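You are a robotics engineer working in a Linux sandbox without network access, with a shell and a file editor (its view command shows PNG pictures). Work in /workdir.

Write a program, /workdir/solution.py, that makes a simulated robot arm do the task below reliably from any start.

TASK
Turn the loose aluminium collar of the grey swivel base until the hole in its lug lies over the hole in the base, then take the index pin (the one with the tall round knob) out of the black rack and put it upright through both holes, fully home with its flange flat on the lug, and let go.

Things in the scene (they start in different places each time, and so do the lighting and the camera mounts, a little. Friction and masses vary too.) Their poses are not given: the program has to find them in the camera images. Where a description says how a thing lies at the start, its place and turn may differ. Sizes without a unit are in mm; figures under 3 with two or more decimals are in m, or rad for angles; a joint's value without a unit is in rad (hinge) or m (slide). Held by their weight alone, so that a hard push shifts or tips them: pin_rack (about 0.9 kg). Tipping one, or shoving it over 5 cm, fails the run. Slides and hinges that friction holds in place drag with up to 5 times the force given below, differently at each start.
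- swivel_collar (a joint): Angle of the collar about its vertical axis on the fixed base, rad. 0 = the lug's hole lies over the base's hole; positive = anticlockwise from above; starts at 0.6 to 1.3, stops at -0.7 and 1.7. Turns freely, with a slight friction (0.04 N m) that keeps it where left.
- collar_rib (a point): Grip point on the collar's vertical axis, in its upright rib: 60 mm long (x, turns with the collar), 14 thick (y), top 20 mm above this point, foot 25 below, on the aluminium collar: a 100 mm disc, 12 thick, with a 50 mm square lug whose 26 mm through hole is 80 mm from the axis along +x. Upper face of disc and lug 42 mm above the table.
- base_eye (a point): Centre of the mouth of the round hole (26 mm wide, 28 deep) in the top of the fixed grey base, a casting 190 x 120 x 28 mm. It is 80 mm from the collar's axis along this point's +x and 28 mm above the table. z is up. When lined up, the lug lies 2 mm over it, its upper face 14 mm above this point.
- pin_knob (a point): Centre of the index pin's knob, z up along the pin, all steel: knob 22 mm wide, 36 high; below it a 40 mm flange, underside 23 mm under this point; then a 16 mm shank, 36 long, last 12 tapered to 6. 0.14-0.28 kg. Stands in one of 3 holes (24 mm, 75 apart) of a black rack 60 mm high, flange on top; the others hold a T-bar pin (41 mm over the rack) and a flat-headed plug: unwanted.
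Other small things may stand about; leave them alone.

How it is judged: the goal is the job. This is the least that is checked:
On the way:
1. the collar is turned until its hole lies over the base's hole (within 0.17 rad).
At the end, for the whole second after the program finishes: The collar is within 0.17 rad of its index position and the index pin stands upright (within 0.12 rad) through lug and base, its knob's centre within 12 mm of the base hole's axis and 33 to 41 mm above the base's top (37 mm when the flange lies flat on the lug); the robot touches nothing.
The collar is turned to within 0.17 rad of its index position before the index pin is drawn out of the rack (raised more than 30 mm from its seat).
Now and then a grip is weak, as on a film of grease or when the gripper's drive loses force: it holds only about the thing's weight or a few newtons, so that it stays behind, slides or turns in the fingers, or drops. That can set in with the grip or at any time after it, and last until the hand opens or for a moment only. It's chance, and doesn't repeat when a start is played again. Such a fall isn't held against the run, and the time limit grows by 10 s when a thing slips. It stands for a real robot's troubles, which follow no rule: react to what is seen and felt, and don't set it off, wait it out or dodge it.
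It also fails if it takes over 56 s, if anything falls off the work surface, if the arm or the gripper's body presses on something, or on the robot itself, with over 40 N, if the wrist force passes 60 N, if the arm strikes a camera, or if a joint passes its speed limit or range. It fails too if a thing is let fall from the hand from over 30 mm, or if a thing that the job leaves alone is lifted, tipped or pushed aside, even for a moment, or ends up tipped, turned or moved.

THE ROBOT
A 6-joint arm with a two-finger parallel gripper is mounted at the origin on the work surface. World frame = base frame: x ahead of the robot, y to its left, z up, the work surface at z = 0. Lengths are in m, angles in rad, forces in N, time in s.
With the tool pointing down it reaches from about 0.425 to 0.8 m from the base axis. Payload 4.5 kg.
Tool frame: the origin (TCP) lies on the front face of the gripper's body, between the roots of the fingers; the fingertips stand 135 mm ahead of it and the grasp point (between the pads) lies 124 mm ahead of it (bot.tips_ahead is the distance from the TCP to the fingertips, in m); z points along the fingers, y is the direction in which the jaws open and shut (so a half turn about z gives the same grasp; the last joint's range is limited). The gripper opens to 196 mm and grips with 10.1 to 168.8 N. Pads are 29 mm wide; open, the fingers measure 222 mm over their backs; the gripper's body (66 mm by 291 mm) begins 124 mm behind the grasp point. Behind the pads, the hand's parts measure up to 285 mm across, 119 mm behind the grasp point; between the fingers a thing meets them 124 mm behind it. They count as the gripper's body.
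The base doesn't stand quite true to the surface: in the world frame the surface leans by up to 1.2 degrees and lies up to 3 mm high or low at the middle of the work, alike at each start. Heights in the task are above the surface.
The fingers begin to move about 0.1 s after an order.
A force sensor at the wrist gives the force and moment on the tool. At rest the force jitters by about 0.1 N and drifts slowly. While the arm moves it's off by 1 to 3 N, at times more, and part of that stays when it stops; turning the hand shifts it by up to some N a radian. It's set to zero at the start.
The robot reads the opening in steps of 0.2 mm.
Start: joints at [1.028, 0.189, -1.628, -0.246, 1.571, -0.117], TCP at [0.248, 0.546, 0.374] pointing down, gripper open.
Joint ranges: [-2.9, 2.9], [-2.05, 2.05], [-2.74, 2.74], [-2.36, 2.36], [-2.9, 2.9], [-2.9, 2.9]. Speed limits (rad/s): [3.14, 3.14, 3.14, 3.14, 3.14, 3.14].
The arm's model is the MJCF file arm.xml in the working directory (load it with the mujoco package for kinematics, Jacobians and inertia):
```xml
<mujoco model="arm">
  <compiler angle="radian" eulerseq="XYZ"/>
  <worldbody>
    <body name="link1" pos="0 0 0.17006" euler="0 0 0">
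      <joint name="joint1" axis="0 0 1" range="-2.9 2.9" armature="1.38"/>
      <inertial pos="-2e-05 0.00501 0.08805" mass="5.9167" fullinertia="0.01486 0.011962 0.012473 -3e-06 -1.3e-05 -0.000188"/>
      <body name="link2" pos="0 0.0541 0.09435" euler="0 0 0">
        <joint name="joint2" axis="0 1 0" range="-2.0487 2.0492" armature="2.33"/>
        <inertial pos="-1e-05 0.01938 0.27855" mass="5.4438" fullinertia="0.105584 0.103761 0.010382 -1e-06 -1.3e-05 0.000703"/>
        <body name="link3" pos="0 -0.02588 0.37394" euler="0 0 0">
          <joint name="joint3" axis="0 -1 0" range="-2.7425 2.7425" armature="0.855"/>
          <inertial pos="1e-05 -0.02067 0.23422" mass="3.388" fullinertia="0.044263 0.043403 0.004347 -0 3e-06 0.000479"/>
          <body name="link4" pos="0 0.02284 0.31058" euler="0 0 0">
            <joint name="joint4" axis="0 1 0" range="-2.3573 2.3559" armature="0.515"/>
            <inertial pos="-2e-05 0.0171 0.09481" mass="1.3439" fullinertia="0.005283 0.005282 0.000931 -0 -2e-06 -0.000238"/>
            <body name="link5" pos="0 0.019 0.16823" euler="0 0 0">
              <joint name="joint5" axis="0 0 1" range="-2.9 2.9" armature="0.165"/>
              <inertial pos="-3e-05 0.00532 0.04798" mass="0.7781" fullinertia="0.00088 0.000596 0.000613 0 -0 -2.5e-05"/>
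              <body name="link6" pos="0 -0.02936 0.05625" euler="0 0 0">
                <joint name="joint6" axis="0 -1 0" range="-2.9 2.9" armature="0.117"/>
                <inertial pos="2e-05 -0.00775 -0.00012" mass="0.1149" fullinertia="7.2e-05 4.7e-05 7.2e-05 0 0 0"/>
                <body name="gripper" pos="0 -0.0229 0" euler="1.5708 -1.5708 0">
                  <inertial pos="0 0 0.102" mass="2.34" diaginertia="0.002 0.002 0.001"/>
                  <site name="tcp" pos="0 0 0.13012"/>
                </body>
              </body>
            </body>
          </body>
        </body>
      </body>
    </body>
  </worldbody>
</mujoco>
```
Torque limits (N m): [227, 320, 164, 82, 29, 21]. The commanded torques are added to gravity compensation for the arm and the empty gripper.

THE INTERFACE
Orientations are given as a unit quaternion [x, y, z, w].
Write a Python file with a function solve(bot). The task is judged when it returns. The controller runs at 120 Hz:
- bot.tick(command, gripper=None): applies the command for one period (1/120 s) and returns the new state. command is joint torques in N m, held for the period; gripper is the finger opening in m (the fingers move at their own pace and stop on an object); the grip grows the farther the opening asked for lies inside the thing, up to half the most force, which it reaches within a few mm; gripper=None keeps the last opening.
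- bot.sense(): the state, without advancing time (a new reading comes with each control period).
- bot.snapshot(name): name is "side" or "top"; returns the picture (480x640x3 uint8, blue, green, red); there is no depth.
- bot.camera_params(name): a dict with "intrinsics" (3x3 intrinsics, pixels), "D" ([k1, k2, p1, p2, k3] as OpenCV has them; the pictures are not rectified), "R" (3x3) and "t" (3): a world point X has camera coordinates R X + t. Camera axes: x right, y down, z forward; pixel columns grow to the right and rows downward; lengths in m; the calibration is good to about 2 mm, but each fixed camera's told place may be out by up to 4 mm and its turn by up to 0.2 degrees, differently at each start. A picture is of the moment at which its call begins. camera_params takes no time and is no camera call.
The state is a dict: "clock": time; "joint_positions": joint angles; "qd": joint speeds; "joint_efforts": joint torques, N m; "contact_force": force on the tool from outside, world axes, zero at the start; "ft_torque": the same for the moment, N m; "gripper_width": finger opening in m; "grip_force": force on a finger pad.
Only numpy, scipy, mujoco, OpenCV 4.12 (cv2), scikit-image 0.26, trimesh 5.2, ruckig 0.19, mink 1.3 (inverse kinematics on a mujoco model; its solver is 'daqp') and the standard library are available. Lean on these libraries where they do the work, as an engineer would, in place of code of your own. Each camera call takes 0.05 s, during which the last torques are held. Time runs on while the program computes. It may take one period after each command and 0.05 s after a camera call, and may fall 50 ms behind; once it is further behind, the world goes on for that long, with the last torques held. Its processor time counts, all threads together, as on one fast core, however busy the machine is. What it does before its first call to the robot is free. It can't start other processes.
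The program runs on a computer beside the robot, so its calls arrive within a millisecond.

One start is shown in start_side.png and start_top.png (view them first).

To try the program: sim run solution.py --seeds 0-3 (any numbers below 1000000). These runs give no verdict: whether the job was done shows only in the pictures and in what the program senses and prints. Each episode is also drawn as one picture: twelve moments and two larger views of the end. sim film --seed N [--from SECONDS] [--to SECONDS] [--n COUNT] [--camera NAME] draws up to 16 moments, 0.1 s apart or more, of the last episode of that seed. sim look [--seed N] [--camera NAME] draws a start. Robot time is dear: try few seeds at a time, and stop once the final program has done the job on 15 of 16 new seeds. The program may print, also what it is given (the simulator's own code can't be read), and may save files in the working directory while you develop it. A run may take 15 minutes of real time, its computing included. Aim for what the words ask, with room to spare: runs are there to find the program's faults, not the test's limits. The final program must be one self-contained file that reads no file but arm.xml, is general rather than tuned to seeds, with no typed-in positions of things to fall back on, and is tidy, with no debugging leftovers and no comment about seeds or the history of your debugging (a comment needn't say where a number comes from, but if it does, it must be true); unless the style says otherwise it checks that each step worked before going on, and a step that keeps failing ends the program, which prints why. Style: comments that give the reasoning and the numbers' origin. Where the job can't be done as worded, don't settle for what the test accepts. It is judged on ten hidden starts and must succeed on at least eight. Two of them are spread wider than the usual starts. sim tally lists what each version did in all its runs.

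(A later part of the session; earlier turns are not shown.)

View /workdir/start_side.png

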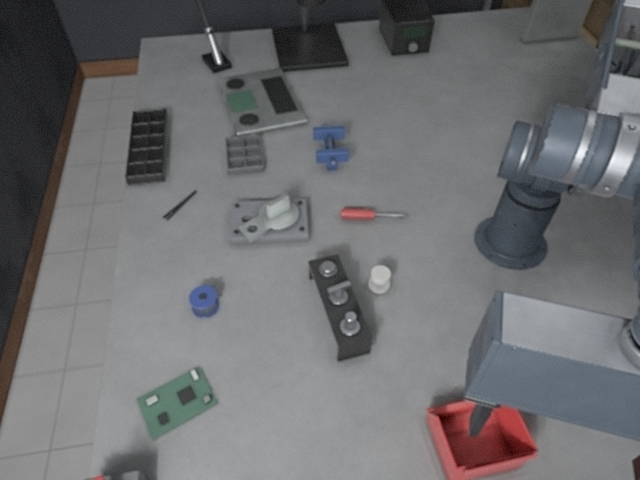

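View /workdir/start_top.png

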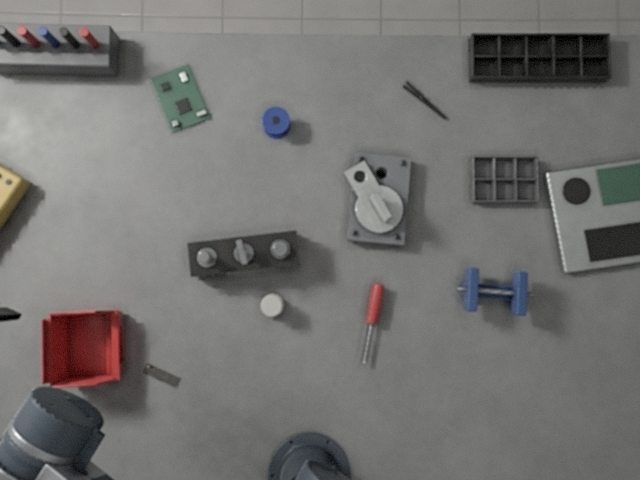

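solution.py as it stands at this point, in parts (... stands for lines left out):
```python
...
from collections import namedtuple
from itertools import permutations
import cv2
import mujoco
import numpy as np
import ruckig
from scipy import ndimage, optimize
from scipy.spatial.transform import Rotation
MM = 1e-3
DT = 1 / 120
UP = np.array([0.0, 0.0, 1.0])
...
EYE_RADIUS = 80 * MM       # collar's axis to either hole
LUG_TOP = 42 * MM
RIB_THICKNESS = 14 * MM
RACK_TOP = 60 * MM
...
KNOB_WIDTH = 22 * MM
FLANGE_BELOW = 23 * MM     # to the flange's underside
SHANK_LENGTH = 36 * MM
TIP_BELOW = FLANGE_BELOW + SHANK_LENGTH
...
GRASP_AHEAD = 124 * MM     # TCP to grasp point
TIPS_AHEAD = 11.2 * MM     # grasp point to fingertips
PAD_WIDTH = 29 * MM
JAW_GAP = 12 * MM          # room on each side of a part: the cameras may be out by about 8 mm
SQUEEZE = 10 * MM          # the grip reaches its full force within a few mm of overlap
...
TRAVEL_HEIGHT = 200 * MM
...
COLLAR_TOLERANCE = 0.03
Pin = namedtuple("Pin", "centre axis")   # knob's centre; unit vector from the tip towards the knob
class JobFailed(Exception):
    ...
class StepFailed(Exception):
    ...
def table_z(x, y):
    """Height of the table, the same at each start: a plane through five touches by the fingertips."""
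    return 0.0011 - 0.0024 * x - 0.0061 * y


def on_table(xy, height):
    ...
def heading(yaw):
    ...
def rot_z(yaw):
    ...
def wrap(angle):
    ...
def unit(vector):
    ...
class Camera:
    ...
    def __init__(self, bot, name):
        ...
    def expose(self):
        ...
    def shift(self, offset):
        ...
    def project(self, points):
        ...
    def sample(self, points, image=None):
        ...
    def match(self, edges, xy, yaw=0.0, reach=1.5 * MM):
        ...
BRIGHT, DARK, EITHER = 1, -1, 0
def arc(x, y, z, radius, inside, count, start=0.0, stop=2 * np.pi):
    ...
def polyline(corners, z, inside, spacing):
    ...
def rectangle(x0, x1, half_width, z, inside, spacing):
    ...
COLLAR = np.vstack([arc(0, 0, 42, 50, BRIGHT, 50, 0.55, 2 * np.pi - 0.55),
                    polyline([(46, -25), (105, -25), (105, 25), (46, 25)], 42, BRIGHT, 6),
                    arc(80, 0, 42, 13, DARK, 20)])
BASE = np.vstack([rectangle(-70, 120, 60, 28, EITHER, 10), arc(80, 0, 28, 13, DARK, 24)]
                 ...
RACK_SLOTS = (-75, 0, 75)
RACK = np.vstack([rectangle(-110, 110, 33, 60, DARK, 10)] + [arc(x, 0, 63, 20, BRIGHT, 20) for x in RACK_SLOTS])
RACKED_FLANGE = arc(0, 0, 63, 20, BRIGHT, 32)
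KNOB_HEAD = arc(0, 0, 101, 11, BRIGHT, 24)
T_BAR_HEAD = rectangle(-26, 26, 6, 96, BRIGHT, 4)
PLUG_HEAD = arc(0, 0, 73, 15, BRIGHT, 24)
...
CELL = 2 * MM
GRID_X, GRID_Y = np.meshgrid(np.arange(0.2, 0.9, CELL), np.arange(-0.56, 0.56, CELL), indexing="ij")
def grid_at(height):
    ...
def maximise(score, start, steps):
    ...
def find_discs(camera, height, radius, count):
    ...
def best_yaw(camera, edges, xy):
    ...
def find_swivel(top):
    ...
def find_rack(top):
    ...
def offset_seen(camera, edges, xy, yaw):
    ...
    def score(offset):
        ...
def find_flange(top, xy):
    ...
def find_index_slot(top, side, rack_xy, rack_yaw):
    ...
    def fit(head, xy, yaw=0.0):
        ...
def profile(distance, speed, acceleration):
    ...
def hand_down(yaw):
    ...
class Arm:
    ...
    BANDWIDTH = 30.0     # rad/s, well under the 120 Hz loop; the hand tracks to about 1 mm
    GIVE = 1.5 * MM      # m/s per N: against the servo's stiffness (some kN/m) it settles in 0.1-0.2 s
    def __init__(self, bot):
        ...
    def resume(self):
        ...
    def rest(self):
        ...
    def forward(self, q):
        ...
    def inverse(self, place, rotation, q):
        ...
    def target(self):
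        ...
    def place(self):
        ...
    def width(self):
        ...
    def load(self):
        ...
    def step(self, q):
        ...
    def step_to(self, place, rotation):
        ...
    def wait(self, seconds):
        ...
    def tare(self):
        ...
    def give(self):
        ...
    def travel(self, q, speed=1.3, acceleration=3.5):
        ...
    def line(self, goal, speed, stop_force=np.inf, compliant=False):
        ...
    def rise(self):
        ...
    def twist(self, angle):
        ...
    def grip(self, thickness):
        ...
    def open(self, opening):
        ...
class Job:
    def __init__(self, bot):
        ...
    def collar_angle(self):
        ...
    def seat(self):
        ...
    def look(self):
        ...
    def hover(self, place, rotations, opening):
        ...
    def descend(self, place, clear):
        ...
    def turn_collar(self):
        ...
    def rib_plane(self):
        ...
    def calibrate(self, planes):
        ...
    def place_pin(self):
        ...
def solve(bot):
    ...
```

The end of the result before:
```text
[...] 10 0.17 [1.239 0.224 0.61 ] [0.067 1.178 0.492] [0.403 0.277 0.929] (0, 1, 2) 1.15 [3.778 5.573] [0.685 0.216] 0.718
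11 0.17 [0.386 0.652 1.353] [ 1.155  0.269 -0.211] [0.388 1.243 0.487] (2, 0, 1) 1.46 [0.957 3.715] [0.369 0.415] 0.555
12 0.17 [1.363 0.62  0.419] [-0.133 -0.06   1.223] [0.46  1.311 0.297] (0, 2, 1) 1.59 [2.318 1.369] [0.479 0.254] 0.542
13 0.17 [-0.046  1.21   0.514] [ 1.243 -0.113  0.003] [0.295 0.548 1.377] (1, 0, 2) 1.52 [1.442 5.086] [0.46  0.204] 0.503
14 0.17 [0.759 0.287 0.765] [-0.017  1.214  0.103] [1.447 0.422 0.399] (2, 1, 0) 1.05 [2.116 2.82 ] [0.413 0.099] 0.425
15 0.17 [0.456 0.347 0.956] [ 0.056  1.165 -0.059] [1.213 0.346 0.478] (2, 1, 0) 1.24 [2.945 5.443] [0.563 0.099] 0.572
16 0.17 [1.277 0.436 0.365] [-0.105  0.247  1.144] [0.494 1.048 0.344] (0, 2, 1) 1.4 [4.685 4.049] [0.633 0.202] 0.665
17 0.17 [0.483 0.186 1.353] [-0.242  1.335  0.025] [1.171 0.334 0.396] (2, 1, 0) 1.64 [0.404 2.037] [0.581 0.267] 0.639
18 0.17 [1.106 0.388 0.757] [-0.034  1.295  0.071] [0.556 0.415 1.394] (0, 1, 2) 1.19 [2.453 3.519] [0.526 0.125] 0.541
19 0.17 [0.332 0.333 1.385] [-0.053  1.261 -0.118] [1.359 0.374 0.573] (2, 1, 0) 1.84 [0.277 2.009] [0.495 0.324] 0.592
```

```bash
cd /workdir; sed -i 's/return 0.0011 - 0.0024 \* x - 0.0061 \* y/return 0.00117 - 0.00246 * x - 0.00603 * y/' solution.py; cat solution.py dev/log_tail.py > trial.py; sim run trial.py --seeds 0-1
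cat > dev/show.py <<'E'
import sys,glob,pickle,numpy as np
np.set_printoptions(precision=1,suppress=True,linewidth=200)
f=sorted(glob.glob('data/run_*.pkl'))[int(sys.argv[1])];L=pickle.load(open(f,'rb'))['log']
a,b,n=float(sys.argv[2]),float(sys.argv[3]),int(sys.argv[4])
for r in L[(L[:,0]>a)&(L[:,0]<b)][::n]:print('%.2f'%r[0],r[1:4]*1e3,(r[4:7]-r[1:4])*1e3,'F',r[7:10],'w %.1f g %.0f o %.1f'%(r[10]*1e3,r[11],r[12]*1e3))
E
python dev/show.py -2 2 30 14
```

```text
seed 0: ran (24.21 s, 0.09 s of it while the program computed)
  peaks (forces smoothed over 0.04 s; joint_speed as a share of its limit): {'wrist_N': 7.11, 'joint_speed': 0.41}
  printed:
    cal 2 [-3.  -1.2]
    -0.0042212297242856245
    True [ 1.98195800e-04  4.22453412e-05 -2.32165825e-04] 0.020925
    data/run_1799216925961142006.pkl
seed 1: ran (25.25 s, 0.09 s of it while the program computed)
  peaks (forces smoothed over 0.04 s; joint_speed as a share of its limit): {'wrist_N': 19.23, 'joint_speed': 0.41}
  printed:
    cal 2 [ 3.6 -6.9]
    0.0012822851454572515
    True [ 2.01395255e-04 -1.33861470e-05 -1.69362368e-04] 0.020925
    data/run_1799216926130583714.pkl
seed 0 drawn, picture: /workdir/pics/film_23_0.png
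seed 1 drawn, picture: /workdir/pics/film_23_1.png
2 run
2.01 [ 508.8 -100.4  199.3] [-0.2 -0.2  0.2] F [ 2.4 -1.4  1. ] w 38.0 g 0 o 38.0
2.12 [ 508.8 -100.4  189.4] [-0.5 -0.   0.5] F [ 1.5 -1.2  3.2] w 38.0 g 0 o 38.0
2.24 [ 508.8 -100.4  164.4] [-0.3 -0.1  0.2] F [ 1.6 -1.5  1.4] w 38.0 g 0 o 38.0
2.36 [ 508.8 -100.4  134. ] [-0.2 -0.1  0.1] F [ 1.8 -1.  -1.5] w 38.0 g 0 o 38.0
2.48 [ 508.8 -100.4  112.9] [-0.  -0.1  0.1] F [ 1.8 -1.1 -3. ] w 38.0 g 0 o 38.0
2.59 [ 508.8 -100.4  106.8] [ 0.1 -0.2  0.1] F [ 1.9 -1.3 -1.1] w 38.0 g 0 o 38.0
2.71 [ 508.8 -100.4  106.7] [ 0.1 -0.1  0. ] F [ 2.  -1.3  0. ] w 38.0 g 0 o 38.0
2.83 [ 508.8 -100.4  106.6] [ 0.  -0.1  0. ] F [0.  0.  0.9] w 38.0 g 0 o 38.0
2.94 [ 508.8 -100.4  102.5] [-0.1 -0.1 -0.1] F [0.2 0.1 0. ] w 38.0 g 0 o 38.0
3.06 [ 508.8 -100.4   96.6] [-0.  -0.1  0. ] F [ 0.  -0.2  0.5] w 38.0 g 0 o 38.0
3.17 [ 508.8 -100.4   90.8] [ 0.   0.1 -0. ] F [-0.2 -0.  -0.2] w 38.0 g 0 o 38.0
3.29 [ 508.8 -100.4   85. ] [0.  0.1 0. ] F [-0.1 -0.   0.3] w 38.0 g 0 o 38.0
3.41 [ 508.8 -100.4   79.2] [0.  0.1 0. ] F [-0.4 -0.2  0.3] w 38.0 g 0 o 38.0
3.52 [ 508.8 -100.4   73.4] [ 0.   0.1 -0. ] F [-0.1  0.2 -0. ] w 38.0 g 0 o 38.0
3.64 [ 508.8 -100.4   68.9] [ 0.   0.1 -0. ] F [-0.4 -0.1 -1.7] w 38.0 g 0 o 38.0
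3.76 [ 508.8 -100.4   68.7] [0.1 0.1 0. ] F [-0.2 -0.1  0. ] w 38.0 g 0 o 38.0
3.88 [ 508.8 -100.4   68.7] [ 0.   0.1 -0.1] F [0.1 0.  0. ] w 38.0 g 0 o 37.0
3.99 [ 508.8 -100.4   68.7] [ 0.1  0.1 -0. ] F [0.1 0.1 0. ] w 37.4 g 0 o 32.3
4.11 [ 508.8 -100.4   68.7] [ 0.   0.1 -0. ] F [0.  0.1 0. ] w 33.3 g 0 o 27.7
4.22 [ 508.8 -100.4   68.7] [ 0.   0.1 -0.1] F [0.1 0.1 0.1] w 28.8 g 0 o 23.0
4.34 [ 508.8 -100.4   68.7] [ 0.   0.1 -0.1] F [0.1 0.1 0. ] w 24.1 g 0 o 18.3
4.46 [ 508.8 -100.4   68.7] [ 0.   0.1 -0.1] F [0.1 0.1 0.1] w 19.3 g 0 o 13.7
4.58 [ 508.8 -100.4   68.7] [ 0.   0.1 -0. ] F [0.1 0.1 0. ] w 14.8 g 0 o 9.0
4.69 [ 509.  -100.4   68.7] [-0.1 -0.1 -0. ] F [ 0.3  0.4 -0.2] w 13.7 g 84 o 4.3
4.81 [ 509.  -100.4   68.7] [-0.1 -0.1 -0. ] F [ 0.3  0.4 -0.2] w 13.7 g 84 o 4.0
4.92 [ 509.  -100.4   68.7] [-0.1 -0.1 -0. ] F [ 0.3  0.4 -0.2] w 13.7 g 84 o 4.0
5.04 [ 509.  -100.4   68.7] [-0.1 -0.1 -0. ] F [ 0.2  0.3 -0.2] w 13.7 g 84 o 4.0
5.16 [ 509.  -100.4   68.7] [-0.1 -0.1 -0.1] F [ 0.4 -0.3 -0.8] w 13.7 g 84 o 4.0
5.28 [ 509.1 -100.5   68.7] [-0.2 -0.1 -0. ] F [ 1.3 -1.7 -3.5] w 13.7 g 84 o 4.0
5.39 [ 509.2 -100.7   68.7] [-0.2 -0.2 -0. ] F [ 0.5 -1.9 -3.2] w 13.7 g 84 o 4.0
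5.51 [ 509.2 -101.    68.7] [-0.2 -0.2 -0. ] F [ 0.  -3.3 -3.3] w 13.7 g 84 o 4.0
5.62 [ 509.2 -101.3   68.7] [-0.2 -0.3 -0. ] F [ 0.5 -2.4 -4.2] w 13.7 g 84 o 4.0
5.74 [ 509.2 -101.6   68.7] [-0.2 -0.4 -0. ] F [ 0.  -2.7 -2.6] w 13.7 g 84 o 4.0
5.86 [ 509.2 -101.9   68.7] [-0.2 -0.4 -0. ] F [-0.9 -2.8 -2.8] w 13.7 g 84 o 4.0
5.97 [ 508.9 -102.2   68.7] [-0.  -0.4 -0. ] F [-3.5 -2.1  0.6] w 13.7 g 84 o 4.0
6.09 [ 508.3 -102.4   68.7] [ 0.5 -0.4 -0.1] F [-4.9 -1.1  5.2] w 13.7 g 84 o 4.0
6.21 [ 508.  -102.6   68.7] [ 0.7 -0.2 -0. ] F [ 1.2 -2.9 -0.1] w 13.7 g 84 o 4.0
6.33 [ 508.3 -102.9   68.7] [ 0.5  0.1 -0. ] F [ 2.2 -2.4 -0.8] w 13.7 g 84 o 4.0
6.44 [ 508.5 -103.1   68.7] [ 0.3  0.3 -0. ] F [ 2.4 -1.5 -1. ] w 13.7 g 84 o 4.0
6.56 [ 508.7 -103.3   68.7] [ 0.1  0.4 -0. ] F [ 1.8 -0.9 -0.3] w 13.7 g 84 o 38.0
6.67 [ 508.7 -103.3   68.7] [ 0.1  0.6 -0.1] F [ 0.9 -1.1  0.1] w 16.4 g 0 o 38.0
6.79 [ 508.7 -103.3   68.7] [ 0.   0.6 -0.1] F [ 0.5 -1.6  0. ] w 34.4 g 0 o 38.0
6.91 [ 508.7 -103.3   69.6] [-0.   0.6 -0.3] F [ 0.6 -1.7 -1.2] w 37.6 g 0 o 38.0
7.03 [ 508.7 -103.3   80.7] [-0.   0.6 -0.3] F [ 0.5 -2.  -2.7] w 38.0 g 0 o 38.0
7.14 [ 508.7 -103.3  107.3] [ 0.1  0.3 -0.1] F [ 0.2 -1.4 -0.8] w 38.0 g 0 o 38.0
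7.26 [ 508.7 -103.3  141.8] [ 0.1  0.1 -0.1] F [ 0.4 -1.3 -0.3] w 38.0 g 0 o 38.0
7.38 [ 508.7 -103.3  174.5] [-0. -0. -0.] F [ 0.9 -1.7  2.5] w 38.0 g 0 o 38.0
7.49 [ 508.7 -103.3  194.7] [-0.1 -0.  -0. ] F [ 0.4 -1.4  3. ] w 38.0 g 0 o 38.0
7.61 [ 508.7 -103.3  199.9] [-0.2 -0.  -0. ] F [ 0.6 -1.6  1. ] w 38.0 g 0 o 38.0
7.72 [ 509.1 -102.   200.1] [-0.2 -0.3  0.1] F [-0.2 -4.  -0.4] w 38.0 g 0 o 38.0
7.84 [514.1 -86.  201.3] [-0.5 -0.2  0.6] F [-0.6 -5.6  0.1] w 38.0 g 0 o 38.0
7.96 [524.2 -46.1 204.3] [-0.3 -0.2  0.4] F [ 0.1 -5.5  0.2] w 38.0 g 0 o 38.0
8.07 [533.7  19.3 209.1] [-0.1 -0.1  0.2] F [ 1.7 -3.4 -0.5] w 38.0 g 0 o 38.0
8.19 [534.1  99.3 214.6] [-0.1 -0.1  0. ] F [ 2.  -0.   0.4] w 38.0 g 0 o 38.0
8.31 [522.1 180.5 220.2] [-0.  0.  0.] F [ 3.  -0.5 -0.1] w 38.0 g 0 o 38.0
8.43 [497.4 260.3 225.7] [-0.1  0.1 -0. ] F [2.  0.2 1. ] w 38.0 g 0 o 38.0
8.54 [460.3 336.6 231.1] [-0.1  0.1 -0. ] F [ 1.7  2.2 -0.3] w 38.0 g 0 o 38.0
8.66 [411.3 407.5 236.4] [-0.1  0.1 -0. ] F [ 1.5 -0.2 -1.2] w 38.0 g 0 o 38.0
8.78 [352.3 470.1 241.5] [-0.1  0.1  0. ] F [0.6 4.5 0.4] w 38.0 g 0 o 38.0
8.89 [297.7 514.1 245.6] [-0.  0. -0.] F [-5.1  4.7 -0.2] w 38.0 g 0 o 38.0
9.01 [261.8 537.8 248. ] [-0. -0. -0.] F [-5.9  3.9  1.2] w 38.0 g 0 o 38.0
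9.12 [248.3 545.7 248.9] [-0. -0. -0.] F [-4.8  2.9  0.5] w 38.0 g 0 o 38.0
9.24 [247.6 546.1 248.9] [ 0. -0. -0.] F [-1.8  1.4  0.1] w 38.0 g 0 o 38.0
9.67 [248.1 545.8 248.9] [-0.2  0.2  0.1] F [-1.3  0.4  0.1] w 38.0 g 0 o 46.0
9.78 [256.6 540.5 247.5] [-0.3  0.4 -0.2] F [-2.8  2.   0.2] w 44.1 g 0 o 46.0
9.90 [279.6 525.1 243.6] [-0.2  0.2 -0.1] F [-3.   2.2  0. ] w 45.9 g 0 o 46.0
10.02 [315.4 497.5 237.3] [-0.1  0.1 -0. ] F [-1.3  3.1 -1. ] w 45.9 g 0 o 46.0
10.13 [356.2 459.9 229.4] [-0.  0. -0.] F [ 2.6  0.3 -1.3] w 45.9 g 0 o 46.0
10.25 [393.  418.2 221.5] [-0.  0. -0.] F [0.9 0.3 0.2] w 45.9 g 0 o 46.0
10.37 [424.9 373.8 213.6] [-0.  -0.1 -0.1] F [ 3.5 -3.1 -1. ] w 45.9 g 0 o 46.0
10.48 [448.5 333.1 206.7] [ 0.1 -0.1  0. ] F [ 4.6 -4.9 -0.5] w 45.9 g 0 o 46.0
10.60 [461.9 305.5 202.3] [ 0.1 -0.2 -0. ] F [ 3.8 -5.9 -0.2] w 45.9 g 0 o 46.0
10.72 [467.4 292.9 200.2] [ 0.1 -0.3 -0. ] F [ 3.4 -5.9  0.1] w 45.9 g 0 o 46.0
10.83 [468.  291.4 200. ] [ 0.1 -0.3  0. ] F [ 2.  -3.2  0. ] w 45.9 g 0 o 46.0
10.95 [468.  291.4 196.2] [-0.3 -0.4  0.6] F [ 2.1 -3.6  3.1] w 45.9 g 0 o 46.0
11.07 [468.  291.4 178.4] [-0.3 -0.3  0.4] F [ 2.6 -3.2  2.1] w 45.9 g 0 o 46.0
11.18 [468.  291.4 150.4] [-0.2 -0.2  0.2] F [ 1.4 -2.9 -1. ] w 45.9 g 0 o 46.0
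11.30 [468.  291.4 126.7] [-0.  -0.1  0.1] F [ 1.7 -3.5 -2.8] w 45.9 g 0 o 46.0
11.42 [468.  291.4 117.7] [ 0.1 -0.1  0.2] F [ 2.1 -3.5 -2.1] w 45.9 g 0 o 46.0
11.53 [468.  291.4 117.3] [ 0.1 -0.  -0. ] F [ 2.1 -3.2 -0.1] w 45.9 g 0 o 46.0
11.65 [468.  291.4 117.3] [ 0.1 -0.  -0. ] F [0.1 0.1 0.1] w 45.9 g 0 o 46.0
11.77 [468.  291.4 114.2] [-0.  -0.1 -0.1] F [ 0.1 -0.4  0.7] w 45.9 g 0 o 46.0
11.88 [468.  291.4 108.4] [-0.  -0.1 -0. ] F [-0.1 -0.3 -0.3] w 45.9 g 0 o 46.0
12.00 [468.  291.4 102.6] [ 0. -0.  0.] F [ 0.3 -0.2 -0.2] w 45.9 g 0 o 46.0
12.12 [468.  291.4  96.8] [ 0. -0.  0.] F [ 0.3 -0.   0.1] w 45.9 g 0 o 46.0
12.23 [468.  291.4  91. ] [ 0. -0.  0.] F [0.1 0.  0.2] w 45.9 g 0 o 46.0
12.35 [468.  291.4  85.2] [ 0.  -0.1  0. ] F [0.1 0.3 0.1] w 45.9 g 0 o 46.0
12.47 [468.  291.4  79.9] [ 0.  -0.  -0.1] F [-0.1  0.3 -1.2] w 45.9 g 0 o 46.0
12.58 [468.  291.4  79.3] [0.  0.1 0.1] F [0.3 0.1 0.1] w 45.9 g 0 o 46.0
12.70 [468.  291.4  79.3] [-0.   0.1 -0. ] F [-0.  -0.1 -0.1] w 45.9 g 0 o 46.0
12.82 [468.  291.4  79.3] [-0.   0.1 -0.1] F [-0.   0.1 -0.2] w 45.9 g 0 o 41.3
12.93 [468.  291.4  79.3] [-0.   0.  -0.1] F [-0.1  0.  -0.1] w 42.3 g 0 o 36.7
13.05 [468.  291.4  79.3] [-0.1  0.1 -0.1] F [ 0. -0. -0.] w 37.8 g 0 o 32.0
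13.17 [468.  291.4  79.3] [-0.   0.1 -0. ] F [-0.  0. -0.] w 33.1 g 0 o 27.3
13.28 [468.  291.4  79.3] [-0.1  0.  -0.1] F [ 0.  -0.1 -0.1] w 28.4 g 0 o 22.7
13.40 [468.  291.4  79.3] [-0.   0.1 -0.1] F [-0.1 -0.4 -0.1] w 23.9 g 0 o 18.0
13.52 [468.  291.4  79.3] [-0.   0.1 -0. ] F [-0.3 -0.4  1.1] w 20.9 g 84 o 13.3
13.63 [468.  291.4  79.3] [-0.  0. -0.] F [-0.3 -0.4  1.2] w 20.9 g 84 o 12.0
13.75 [468.  291.4  79.3] [-0.   0.1 -0. ] F [-0.3 -0.4  1.2] w 20.9 g 84 o 12.0
13.87 [468.  291.4  79.3] [-0.1  0.1 -0. ] F [-0.3 -0.4  1.1] w 20.9 g 84 o 12.0
13.98 [468.  291.4  80.9] [-0.1  0.1 -0.9] F [-0.4 -0.1 -3.8] w 20.9 g 84 o 12.0
14.10 [468.  291.4  89.3] [ 0.   0.2 -0.6] F [-0.4  0.2 -1.4] w 20.9 g 84 o 12.0
14.22 [468.  291.4  98.6] [-0.   0.2 -0.3] F [-0.2 -0.1 -2. ] w 20.9 g 84 o 12.0
14.33 [468.  291.4 107.9] [-0.1  0.2 -0.1] F [-0.3  0.  -1.9] w 20.9 g 84 o 12.0
14.45 [468.  291.4 116.8] [-0.   0.1  0. ] F [-0.3 -0.1 -1. ] w 20.9 g 84 o 12.0
14.57 [468.  291.4 119.3] [-0.1  0.1 -0.1] F [-0.3 -0.2 -1.6] w 20.9 g 84 o 12.0
14.68 [468.  291.4 121.7] [-0.1  0.1 -0.1] F [-0.3 -0.1 -4.5] w 20.9 g 84 o 12.0
14.80 [468.  291.4 137. ] [0.  0.1 0. ] F [-0.3 -0.2 -4.2] w 20.9 g 84 o 12.0
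14.92 [468.  291.4 163.7] [0.1 0.1 0.1] F [-0.6 -0.7 -2.5] w 20.9 g 84 o 12.0
15.03 [468.  291.4 188.3] [0.  0.  0.1] F [-0.5 -0.4  0.6] w 20.9 g 84 o 12.0
15.15 [468.  291.4 199.1] [-0.1 -0.  -0. ] F [-0.7  0.1  0.3] w 20.9 g 84 o 12.0
15.27 [468.  291.4 200. ] [-0.2 -0.  -0.1] F [-0.5 -0.1 -2. ] w 20.9 g 84 o 12.0
15.38 [471.1 287.5 200. ] [-0.5  0.1  0.4] F [-1.9  2.2 -2.1] w 20.9 g 84 o 12.0
15.50 [482.3 272.1 200.1] [-0.4 -0.1  0.5] F [-1.9  2.4 -1.4] w 20.9 g 84 o 12.0
15.62 [501.2 243.3 200.3] [-0.2 -0.1  0.3] F [-0.5  2.4 -1.6] w 20.9 g 84 o 12.0
15.73 [525.5 199.5 200.4] [-0.1 -0.1  0.1] F [ 0.3  3.2 -1.4] w 20.9 g 84 o 12.0
15.85 [550.7 140.9 200.5] [-0.  -0.2  0. ] F [ 1.5  1.6 -2.1] w 20.9 g 84 o 12.0
15.97 [569.9  76.  200.5] [-0.  -0.2  0. ] F [ 1.4  0.9 -2.5] w 20.9 g 84 o 12.0
16.08 [581.3   9.4 200.5] [-0.  -0.3  0. ] F [ 2.3 -1.7 -1.7] w 20.9 g 84 o 12.0
16.20 [584.8 -49.4 200.3] [-0.1 -0.3 -0. ] F [ 0.8 -3.3 -2.4] w 20.9 g 84 o 12.0
16.32 [583.6 -92.8 200.2] [-0.1 -0.3 -0. ] F [ 0.3 -3.5 -2. ] w 20.9 g 84 o 12.0
16.43 [ 581.2 -120.   200.1] [-0.1 -0.2 -0. ] F [-1.  -4.  -1.8] w 20.9 g 84 o 12.0
16.55 [ 579.9 -131.1  200. ] [-0.  -0.1 -0. ] F [-0.7 -2.2 -1.9] w 20.9 g 84 o 12.0
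16.67 [ 579.7 -132.   199.9] [-0.  0.  0.] F [-0.3  0.1 -1.5] w 20.9 g 84 o 12.0
16.78 [ 579.7 -132.   194.7] [-0.1  0.   0.3] F [-0.4  0.   1.5] w 20.9 g 84 o 12.0
16.90 [ 579.7 -132.   175.9] [-0.1  0.   0.1] F [ 0.4 -0.2 -0.7] w 20.9 g 84 o 12.0
17.02 [ 579.7 -132.   152.8] [-0.   0.   0.1] F [-0.3 -0.3 -2.5] w 20.9 g 84 o 12.0
17.13 [ 579.7 -132.   136.6] [-0. -0. -0.] F [-0.3  0.1 -4.3] w 20.9 g 84 o 12.0
17.25 [ 579.7 -132.   133.5] [ 0.1 -0.   0.1] F [-0.3 -0.1 -2.4] w 20.9 g 84 o 12.0
17.37 [ 579.7 -132.   133.5] [ 0.  -0.1 -0. ] F [-0.4 -0.1 -2. ] w 20.9 g 84 o 12.0
17.48 [ 579.7 -132.   132.9] [ 0.  -0.1  0.1] F [0.2 0.1 1.2] w 20.9 g 84 o 12.0
17.60 [ 579.7 -132.   129.5] [-0. -0. -0.] F [-0.1  0.2 -0.3] w 20.9 g 84 o 12.0
17.72 [ 579.7 -132.   126. ] [-0.  0. -0.] F [-0.5  0.3  0. ] w 20.9 g 84 o 12.0
17.83 [ 579.7 -132.   122.5] [ 0. -0. -0.] F [0.1 0.2 0.3] w 20.9 g 84 o 12.0
17.95 [ 579.7 -132.   119. ] [ 0.  0. -0.] F [0.  0.4 0.4] w 20.9 g 84 o 12.0
18.07 [ 579.7 -132.   115.5] [ 0.  -0.   0.1] F [0.1 0.2 0.4] w 20.9 g 84 o 12.0
18.18 [ 579.7 -132.   112. ] [-0. -0.  0.] F [-0. -0.  0.] w 20.9 g 84 o 12.0
18.30 [ 579.7 -132.   108.5] [-0. -0.  0.] F [ 0.2 -0.1  0.2] w 20.9 g 84 o 12.0
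18.42 [ 579.7 -132.   105. ] [-0.  0. -0.] F [0.  0.  0.4] w 20.9 g 84 o 12.0
18.53 [ 579.7 -132.   101.5] [-0. -0. -0.] F [-0.  -0.   0.4] w 20.9 g 84 o 12.0
18.65 [ 579.7 -132.    98. ] [-0. -0. -0.] F [-0.1  0.3  0.1] w 20.9 g 84 o 12.0
18.77 [ 579.7 -132.    94.5] [-0. -0. -0.] F [-0.1  0.   0.3] w 20.9 g 84 o 12.0
18.88 [ 579.7 -132.    91.1] [0. 0. 0.] F [0.2 0.2 0.2] w 20.9 g 84 o 12.0
19.00 [ 579.7 -132.    87.6] [0.  0.1 0. ] F [ 0.1 -0.3  0.1] w 20.9 g 84 o 12.0
19.12 [ 579.7 -132.    84.1] [ 0.   0.1 -0. ] F [ 0.  -0.1  0.4] w 20.9 g 84 o 12.0
19.23 [ 579.7 -132.    80.6] [0.  0.1 0. ] F [-0.2  0.3  0.5] w 20.9 g 84 o 12.0
19.35 [ 579.7 -132.    77.1] [0.  0.1 0. ] F [-0.1 -0.1 -0.1] w 20.9 g 84 o 12.0
19.47 [ 579.7 -132.    73.6] [0.  0.1 0. ] F [-0.1  0.1  0.2] w 20.9 g 84 o 12.0
19.58 [ 579.7 -132.    70.1] [0.1 0.1 0. ] F [0.3 0.1 0.2] w 20.9 g 84 o 12.0
19.70 [ 579.7 -132.    66.6] [ 0.   0.1 -0. ] F [0.1 0.1 0.2] w 20.9 g 84 o 12.0
19.82 [ 579.7 -132.    63.1] [0.2 0.  0.2] F [-2.9  1.4 10.1] w 20.9 g 84 o 12.0
19.93 [ 579.7 -132.    63.1] [ 0.6 -0.1  0.4] F [0.4 0.3 3.6] w 21.6 g 4 o 46.0
20.05 [ 579.7 -132.    63.1] [ 0.4 -0.   0.2] F [0.1 0.1 2. ] w 40.3 g 0 o 46.0
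20.17 [ 579.7 -132.    63.4] [ 0.1  0.1 -0.3] F [0.2 0.  1.8] w 45.4 g 0 o 46.0
20.28 [ 579.7 -132.    71.4] [-0.1  0.1 -1. ] F [ 0.1 -0.3 -1.3] w 45.9 g 0 o 46.0
20.40 [ 579.7 -132.    95.1] [ 0.1  0.1 -0.4] F [ 0.2  0.2 -0.2] w 45.9 g 0 o 46.0
20.52 [ 579.7 -132.   129.1] [ 0.1  0.  -0.2] F [-0.7 -0.2  1.7] w 45.9 g 0 o 46.0
20.63 [ 579.7 -132.   163.5] [ 0.  0. -0.] F [ 0.4 -0.4  2.5] w 45.9 g 0 o 46.0
20.75 [ 579.7 -132.   189.3] [-0.1  0.1 -0. ] F [-0.5  0.   4. ] w 45.9 g 0 o 46.0
20.87 [ 579.7 -132.   199.3] [-0.1  0.1 -0. ] F [ 0.1 -0.1  3.9] w 45.9 g 0 o 46.0
20.98 [ 579.8 -131.8  200. ] [-0.1 -0.  -0. ] F [-0.3 -1.1  1.6] w 45.9 g 0 o 46.0
21.10 [ 582.1 -121.6  200.6] [-0.1 -0.2  0. ] F [-0.4 -5.1  1.6] w 45.9 g 0 o 46.0
21.22 [588.9 -85.3 202.8] [-0.  -0.2  0. ] F [ 0.8 -5.6  2.1] w 45.9 g 0 o 46.0
21.33 [595.4 -20.6 206.6] [-0.  -0.2 -0. ] F [ 1.9 -4.2  1.5] w 45.9 g 0 o 46.0
21.45 [592.9  65.7 211.7] [ 0.  -0.1  0. ] F [2.1 1.  2.3] w 45.9 g 0 o 46.0
21.57 [577.  154.2 217.1] [ 0.  -0.1  0. ] F [1.5 3.  1.5] w 45.9 g 0 o 46.0
21.68 [547.8 239.4 222.5] [ 0.  -0.1  0. ] F [1.7 3.9 1.9] w 45.9 g 0 o 46.0
21.80 [506.1 319.2 227.9] [-0.  0.  0.] F [1.7 4.6 2.2] w 45.9 g 0 o 46.0
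21.92 [452.8 391.9 233.3] [0. 0. 0.] F [1.1 4.5 3.4] w 45.9 g 0 o 46.0
22.03 [389.  455.7 238.7] [-0.1  0.  -0. ] F [-0.7  5.9  2.4] w 45.9 g 0 o 46.0
22.15 [323.9 504.4 243.7] [-0.1  0.  -0. ] F [-4.7  7.2  1.8] w 45.9 g 0 o 46.0
22.27 [276.  532.3 247. ] [-0.1  0.   0. ] F [-6.4  6.1  2.8] w 45.9 g 0 o 46.0
22.38 [251.6 544.3 248.7] [-0.2  0.1  0. ] F [-6.8  6.2  2.1] w 45.9 g 0 o 46.0
22.50 [247.6 546.1 248.9] [-0.1  0.1 -0. ] F [-2.6  3.6  1.8] w 45.9 g 0 o 46.0
```

View /workdir/pics/film_23_1.png

```bash
cd /workdir; python dev/show.py -1 3.8 7 6
```

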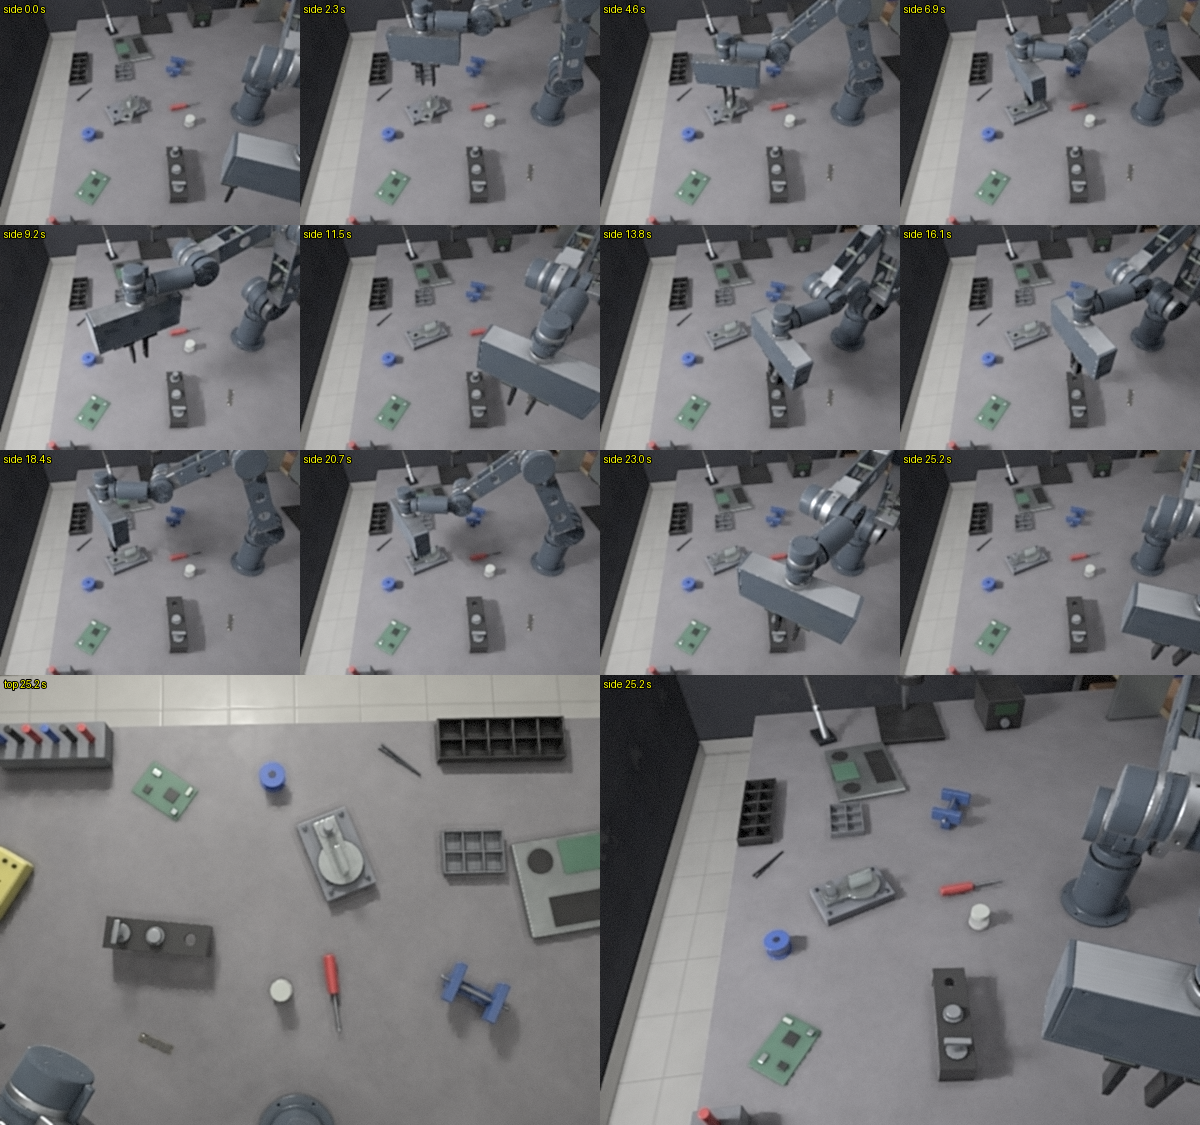

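```text
3.81 [ 593.  -104.3   71.6] [ 0. -0.  0.] F [ 0.2  0.  -0.1] w 38.0 g 0 o 38.0
3.86 [ 593.  -104.3   69.4] [-0. -0. -0.] F [-0.   0.1 -1.4] w 38.0 g 0 o 38.0
3.91 [ 593.  -104.3   68.6] [0. 0. 0.] F [-0.1 -0.  -1. ] w 38.0 g 0 o 38.0
3.96 [ 593.  -104.3   68.5] [0.  0.  0.1] F [-0.  0.  0.] w 38.0 g 0 o 38.0
4.01 [ 593.  -104.3   68.5] [ 0. -0.  0.] F [-0.1  0.   0. ] w 38.0 g 0 o 38.0
4.06 [ 593.  -104.3   68.5] [ 0. -0.  0.] F [-0.  -0.   0.1] w 38.0 g 0 o 38.0
4.11 [ 593.  -104.3   68.5] [ 0.  0. -0.] F [ 0. -0. -0.] w 38.0 g 0 o 37.7
4.16 [ 593.  -104.3   68.5] [ 0.  0. -0.] F [-0. -0.  0.] w 38.0 g 0 o 35.7
4.21 [ 593.  -104.3   68.5] [ 0.  0. -0.] F [-0. -0. -0.] w 38.0 g 0 o 33.7
4.26 [ 593.  -104.3   68.5] [0.  0.1 0. ] F [-0.  -0.2 -0. ] w 36.9 g 0 o 31.7
4.31 [ 593.  -104.3   68.5] [0. 0. 0.] F [-0.1 -0.  -0. ] w 35.3 g 0 o 29.7
4.36 [ 593.  -104.3   68.5] [0.  0.1 0. ] F [-0.1  0.  -0. ] w 33.3 g 0 o 27.7
4.41 [ 593.  -104.3   68.5] [0.  0.1 0. ] F [-0.1 -0.1  0.1] w 31.3 g 0 o 25.7
4.46 [ 593.  -104.3   68.5] [ 0.   0.1 -0. ] F [-0.1 -0.1  0. ] w 29.5 g 0 o 23.7
4.51 [ 593.  -104.3   68.5] [-0.   0.1 -0. ] F [-0.1  0.   0. ] w 27.4 g 0 o 21.7
4.56 [ 593.  -104.3   68.5] [ 0.  0. -0.] F [-0.1  0.  -0.1] w 25.4 g 0 o 19.7
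4.61 [ 593.3 -104.3   68.5] [ 0.3 -0.   0. ] F [11.5 -3.5 -9.2] w 23.4 g 7 o 17.7
4.66 [ 594.  -104.6   68.5] [ 0.5 -0.1  0. ] F [12.4 -3.8 -8.5] w 21.6 g 7 o 15.7
4.71 [ 594.9 -104.8   68.5] [ 0.6 -0.1  0.1] F [12.2 -3.7 -9.8] w 19.6 g 6 o 13.7
4.76 [ 595.8 -105.1   68.5] [ 0.6 -0.1  0. ] F [ 13.6  -3.8 -11.3] w 17.6 g 7 o 11.7
4.81 [ 596.7 -105.3   68.5] [ 0.6 -0.1  0.1] F [ 14.4  -4.  -11.8] w 15.5 g 7 o 9.7
4.86 [ 597.8 -105.6   68.5] [ 0.4 -0.1  0. ] F [ 8.2 -2.1 -4.7] w 13.7 g 62 o 7.7
4.91 [ 598.1 -105.7   68.5] [ 0.1  0.  -0. ] F [ 4.2 -1.3  0.2] w 13.7 g 84 o 5.7
4.96 [ 598.3 -105.8   68.5] [-0.2  0.1  0. ] F [ 4.4 -1.5 -2.1] w 13.7 g 84 o 4.0
5.01 [ 598.5 -105.8   68.5] [-0.4  0.2  0. ] F [ 2.4 -1.  -0.6] w 13.7 g 84 o 4.0
5.06 [ 598.6 -105.9   68.5] [-0.4  0.2  0. ] F [ 1.1 -0.5  1. ] w 13.7 g 84 o 4.0
5.11 [ 598.6 -105.9   68.5] [-0.4  0.2 -0. ] F [ 0.2 -0.3  1. ] w 13.7 g 84 o 4.0
5.16 [ 598.6 -105.9   68.5] [-0.4  0.2 -0. ] F [-1.8  0.3  3.9] w 13.7 g 84 o 4.0
5.21 [ 598.5 -105.9   68.5] [-0.4  0.2 -0. ] F [-2.1  0.3  4.2] w 13.7 g 84 o 4.0
5.26 [ 598.4 -105.8   68.5] [-0.2  0.2 -0. ] F [-2.2  0.4  4.2] w 13.7 g 84 o 4.0
5.31 [ 598.4 -105.8   68.5] [-0.2  0.2 -0. ] F [-2.1  0.4  4.2] w 13.7 g 84 o 4.0
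5.36 [ 598.3 -105.8   68.5] [-0.1  0.2 -0. ] F [-2.1  0.3  4.2] w 13.7 g 84 o 4.0
5.41 [ 598.2 -105.8   68.5] [-0.   0.1 -0. ] F [-0.9 -0.3  3.1] w 13.7 g 84 o 4.0
5.46 [ 598.2 -105.8   68.5] [-0.   0.1  0. ] F [ 2.6 -1.1  0.6] w 13.7 g 84 o 4.0
5.51 [ 598.4 -105.9   68.5] [0.  0.1 0. ] F [ 2.8 -1.1  0.8] w 13.7 g 84 o 4.0
5.56 [ 598.5 -105.9   68.5] [-0.   0.2 -0. ] F [ 3.  -1.1  1.3] w 13.7 g 84 o 4.0
5.61 [ 598.6 -106.    68.5] [-0.   0.2 -0. ] F [ 2.8 -1.1  0.9] w 13.7 g 84 o 4.0
5.66 [ 598.8 -106.    68.5] [0.  0.2 0. ] F [ 3.1 -1.4  0.6] w 13.7 g 84 o 4.0
5.71 [ 599.  -106.1   68.5] [0.1 0.2 0. ] F [ 3.2 -1.8 -0.4] w 13.7 g 84 o 4.0
5.76 [ 599.2 -106.2   68.5] [0.1 0.1 0. ] F [ 3.5 -1.4 -0.3] w 13.7 g 84 o 4.0
5.81 [ 599.4 -106.3   68.5] [ 0.1  0.1 -0. ] F [ 3.4 -1.7 -0.6] w 13.7 g 84 o 4.0
5.86 [ 599.6 -106.4   68.5] [ 0.2  0.1 -0. ] F [ 3.6 -1.9 -0.7] w 13.7 g 84 o 4.0
5.91 [ 599.8 -106.5   68.5] [0.2 0.  0. ] F [ 3.4 -1.8 -1.6] w 13.7 g 84 o 4.0
5.96 [ 600.  -106.6   68.5] [ 0.2 -0.   0. ] F [ 3.1 -2.2 -2.3] w 13.7 g 84 o 4.0
6.01 [ 600.2 -106.8   68.5] [ 0.2 -0.   0. ] F [ 3.6 -2.3 -2.5] w 13.7 g 84 o 4.0
6.06 [ 600.4 -106.9   68.5] [ 0.2 -0.1  0. ] F [ 4.2 -2.3 -2. ] w 13.7 g 84 o 4.0
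6.11 [ 600.6 -107.    68.5] [ 0.1 -0.2  0. ] F [ 4.1 -1.9 -2.4] w 13.7 g 84 o 4.0
6.16 [ 600.9 -107.2   68.5] [ 0.  -0.2  0. ] F [ 4.  -2.2 -2.6] w 13.7 g 84 o 4.0
6.21 [ 601.1 -107.3   68.5] [ 0.  -0.3  0. ] F [ 3.8 -2.3 -2.6] w 13.7 g 84 o 4.0
6.26 [ 601.3 -107.4   68.5] [-0.  -0.3  0. ] F [ 3.7 -2.5 -2.5] w 13.7 g 84 o 4.0
6.31 [ 601.5 -107.6   68.5] [-0.1 -0.4  0. ] F [ 3.4 -3.1 -2.6] w 13.7 g 84 o 4.0
6.36 [ 601.7 -107.8   68.5] [-0.1 -0.4  0. ] F [ 3.  -3.2 -2.8] w 13.7 g 84 o 4.0
6.41 [ 601.8 -107.9   68.5] [-0.2 -0.5 -0. ] F [ 3.  -3.1 -2.3] w 13.7 g 84 o 4.0
6.46 [ 602.  -108.1   68.5] [-0.2 -0.5  0. ] F [ 2.6 -3.4 -1.9] w 13.7 g 84 o 4.0
6.51 [ 602.1 -108.3   68.5] [-0.2 -0.5 -0. ] F [ 1.8 -3.5 -0.9] w 13.7 g 84 o 4.0
6.56 [ 602.2 -108.5   68.5] [-0.2 -0.4  0. ] F [ 1.1 -3.  -0.3] w 13.7 g 84 o 4.0
6.61 [ 602.2 -108.6   68.5] [-0.2 -0.4  0. ] F [ 1.  -2.6 -0.3] w 13.7 g 84 o 4.0
6.66 [ 602.3 -108.8   68.5] [-0.2 -0.4  0. ] F [ 0.5 -2.4  0.6] w 13.7 g 84 o 4.0
6.71 [ 602.3 -108.8   68.5] [-0.2 -0.3  0. ] F [ 0.  -2.   0.9] w 13.7 g 84 o 4.0
6.76 [ 602.3 -108.9   68.5] [-0.2 -0.3  0. ] F [-0.2 -1.4  1. ] w 13.7 g 84 o 4.0
6.81 [ 602.3 -108.9   68.5] [-0.2 -0.3  0. ] F [-0.5 -1.1  1.8] w 13.7 g 84 o 4.0
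6.86 [ 602.3 -109.    68.5] [-0.2 -0.2  0. ] F [-1.2 -1.   2.4] w 13.7 g 84 o 4.0
6.91 [ 602.2 -109.    68.5] [-0.1 -0.2 -0. ] F [-1.7 -0.8  2.8] w 13.7 g 84 o 4.0
6.96 [ 602.2 -109.    68.5] [-0.  -0.2  0. ] F [-2.3 -0.6  3.2] w 13.7 g 84 o 4.0
```

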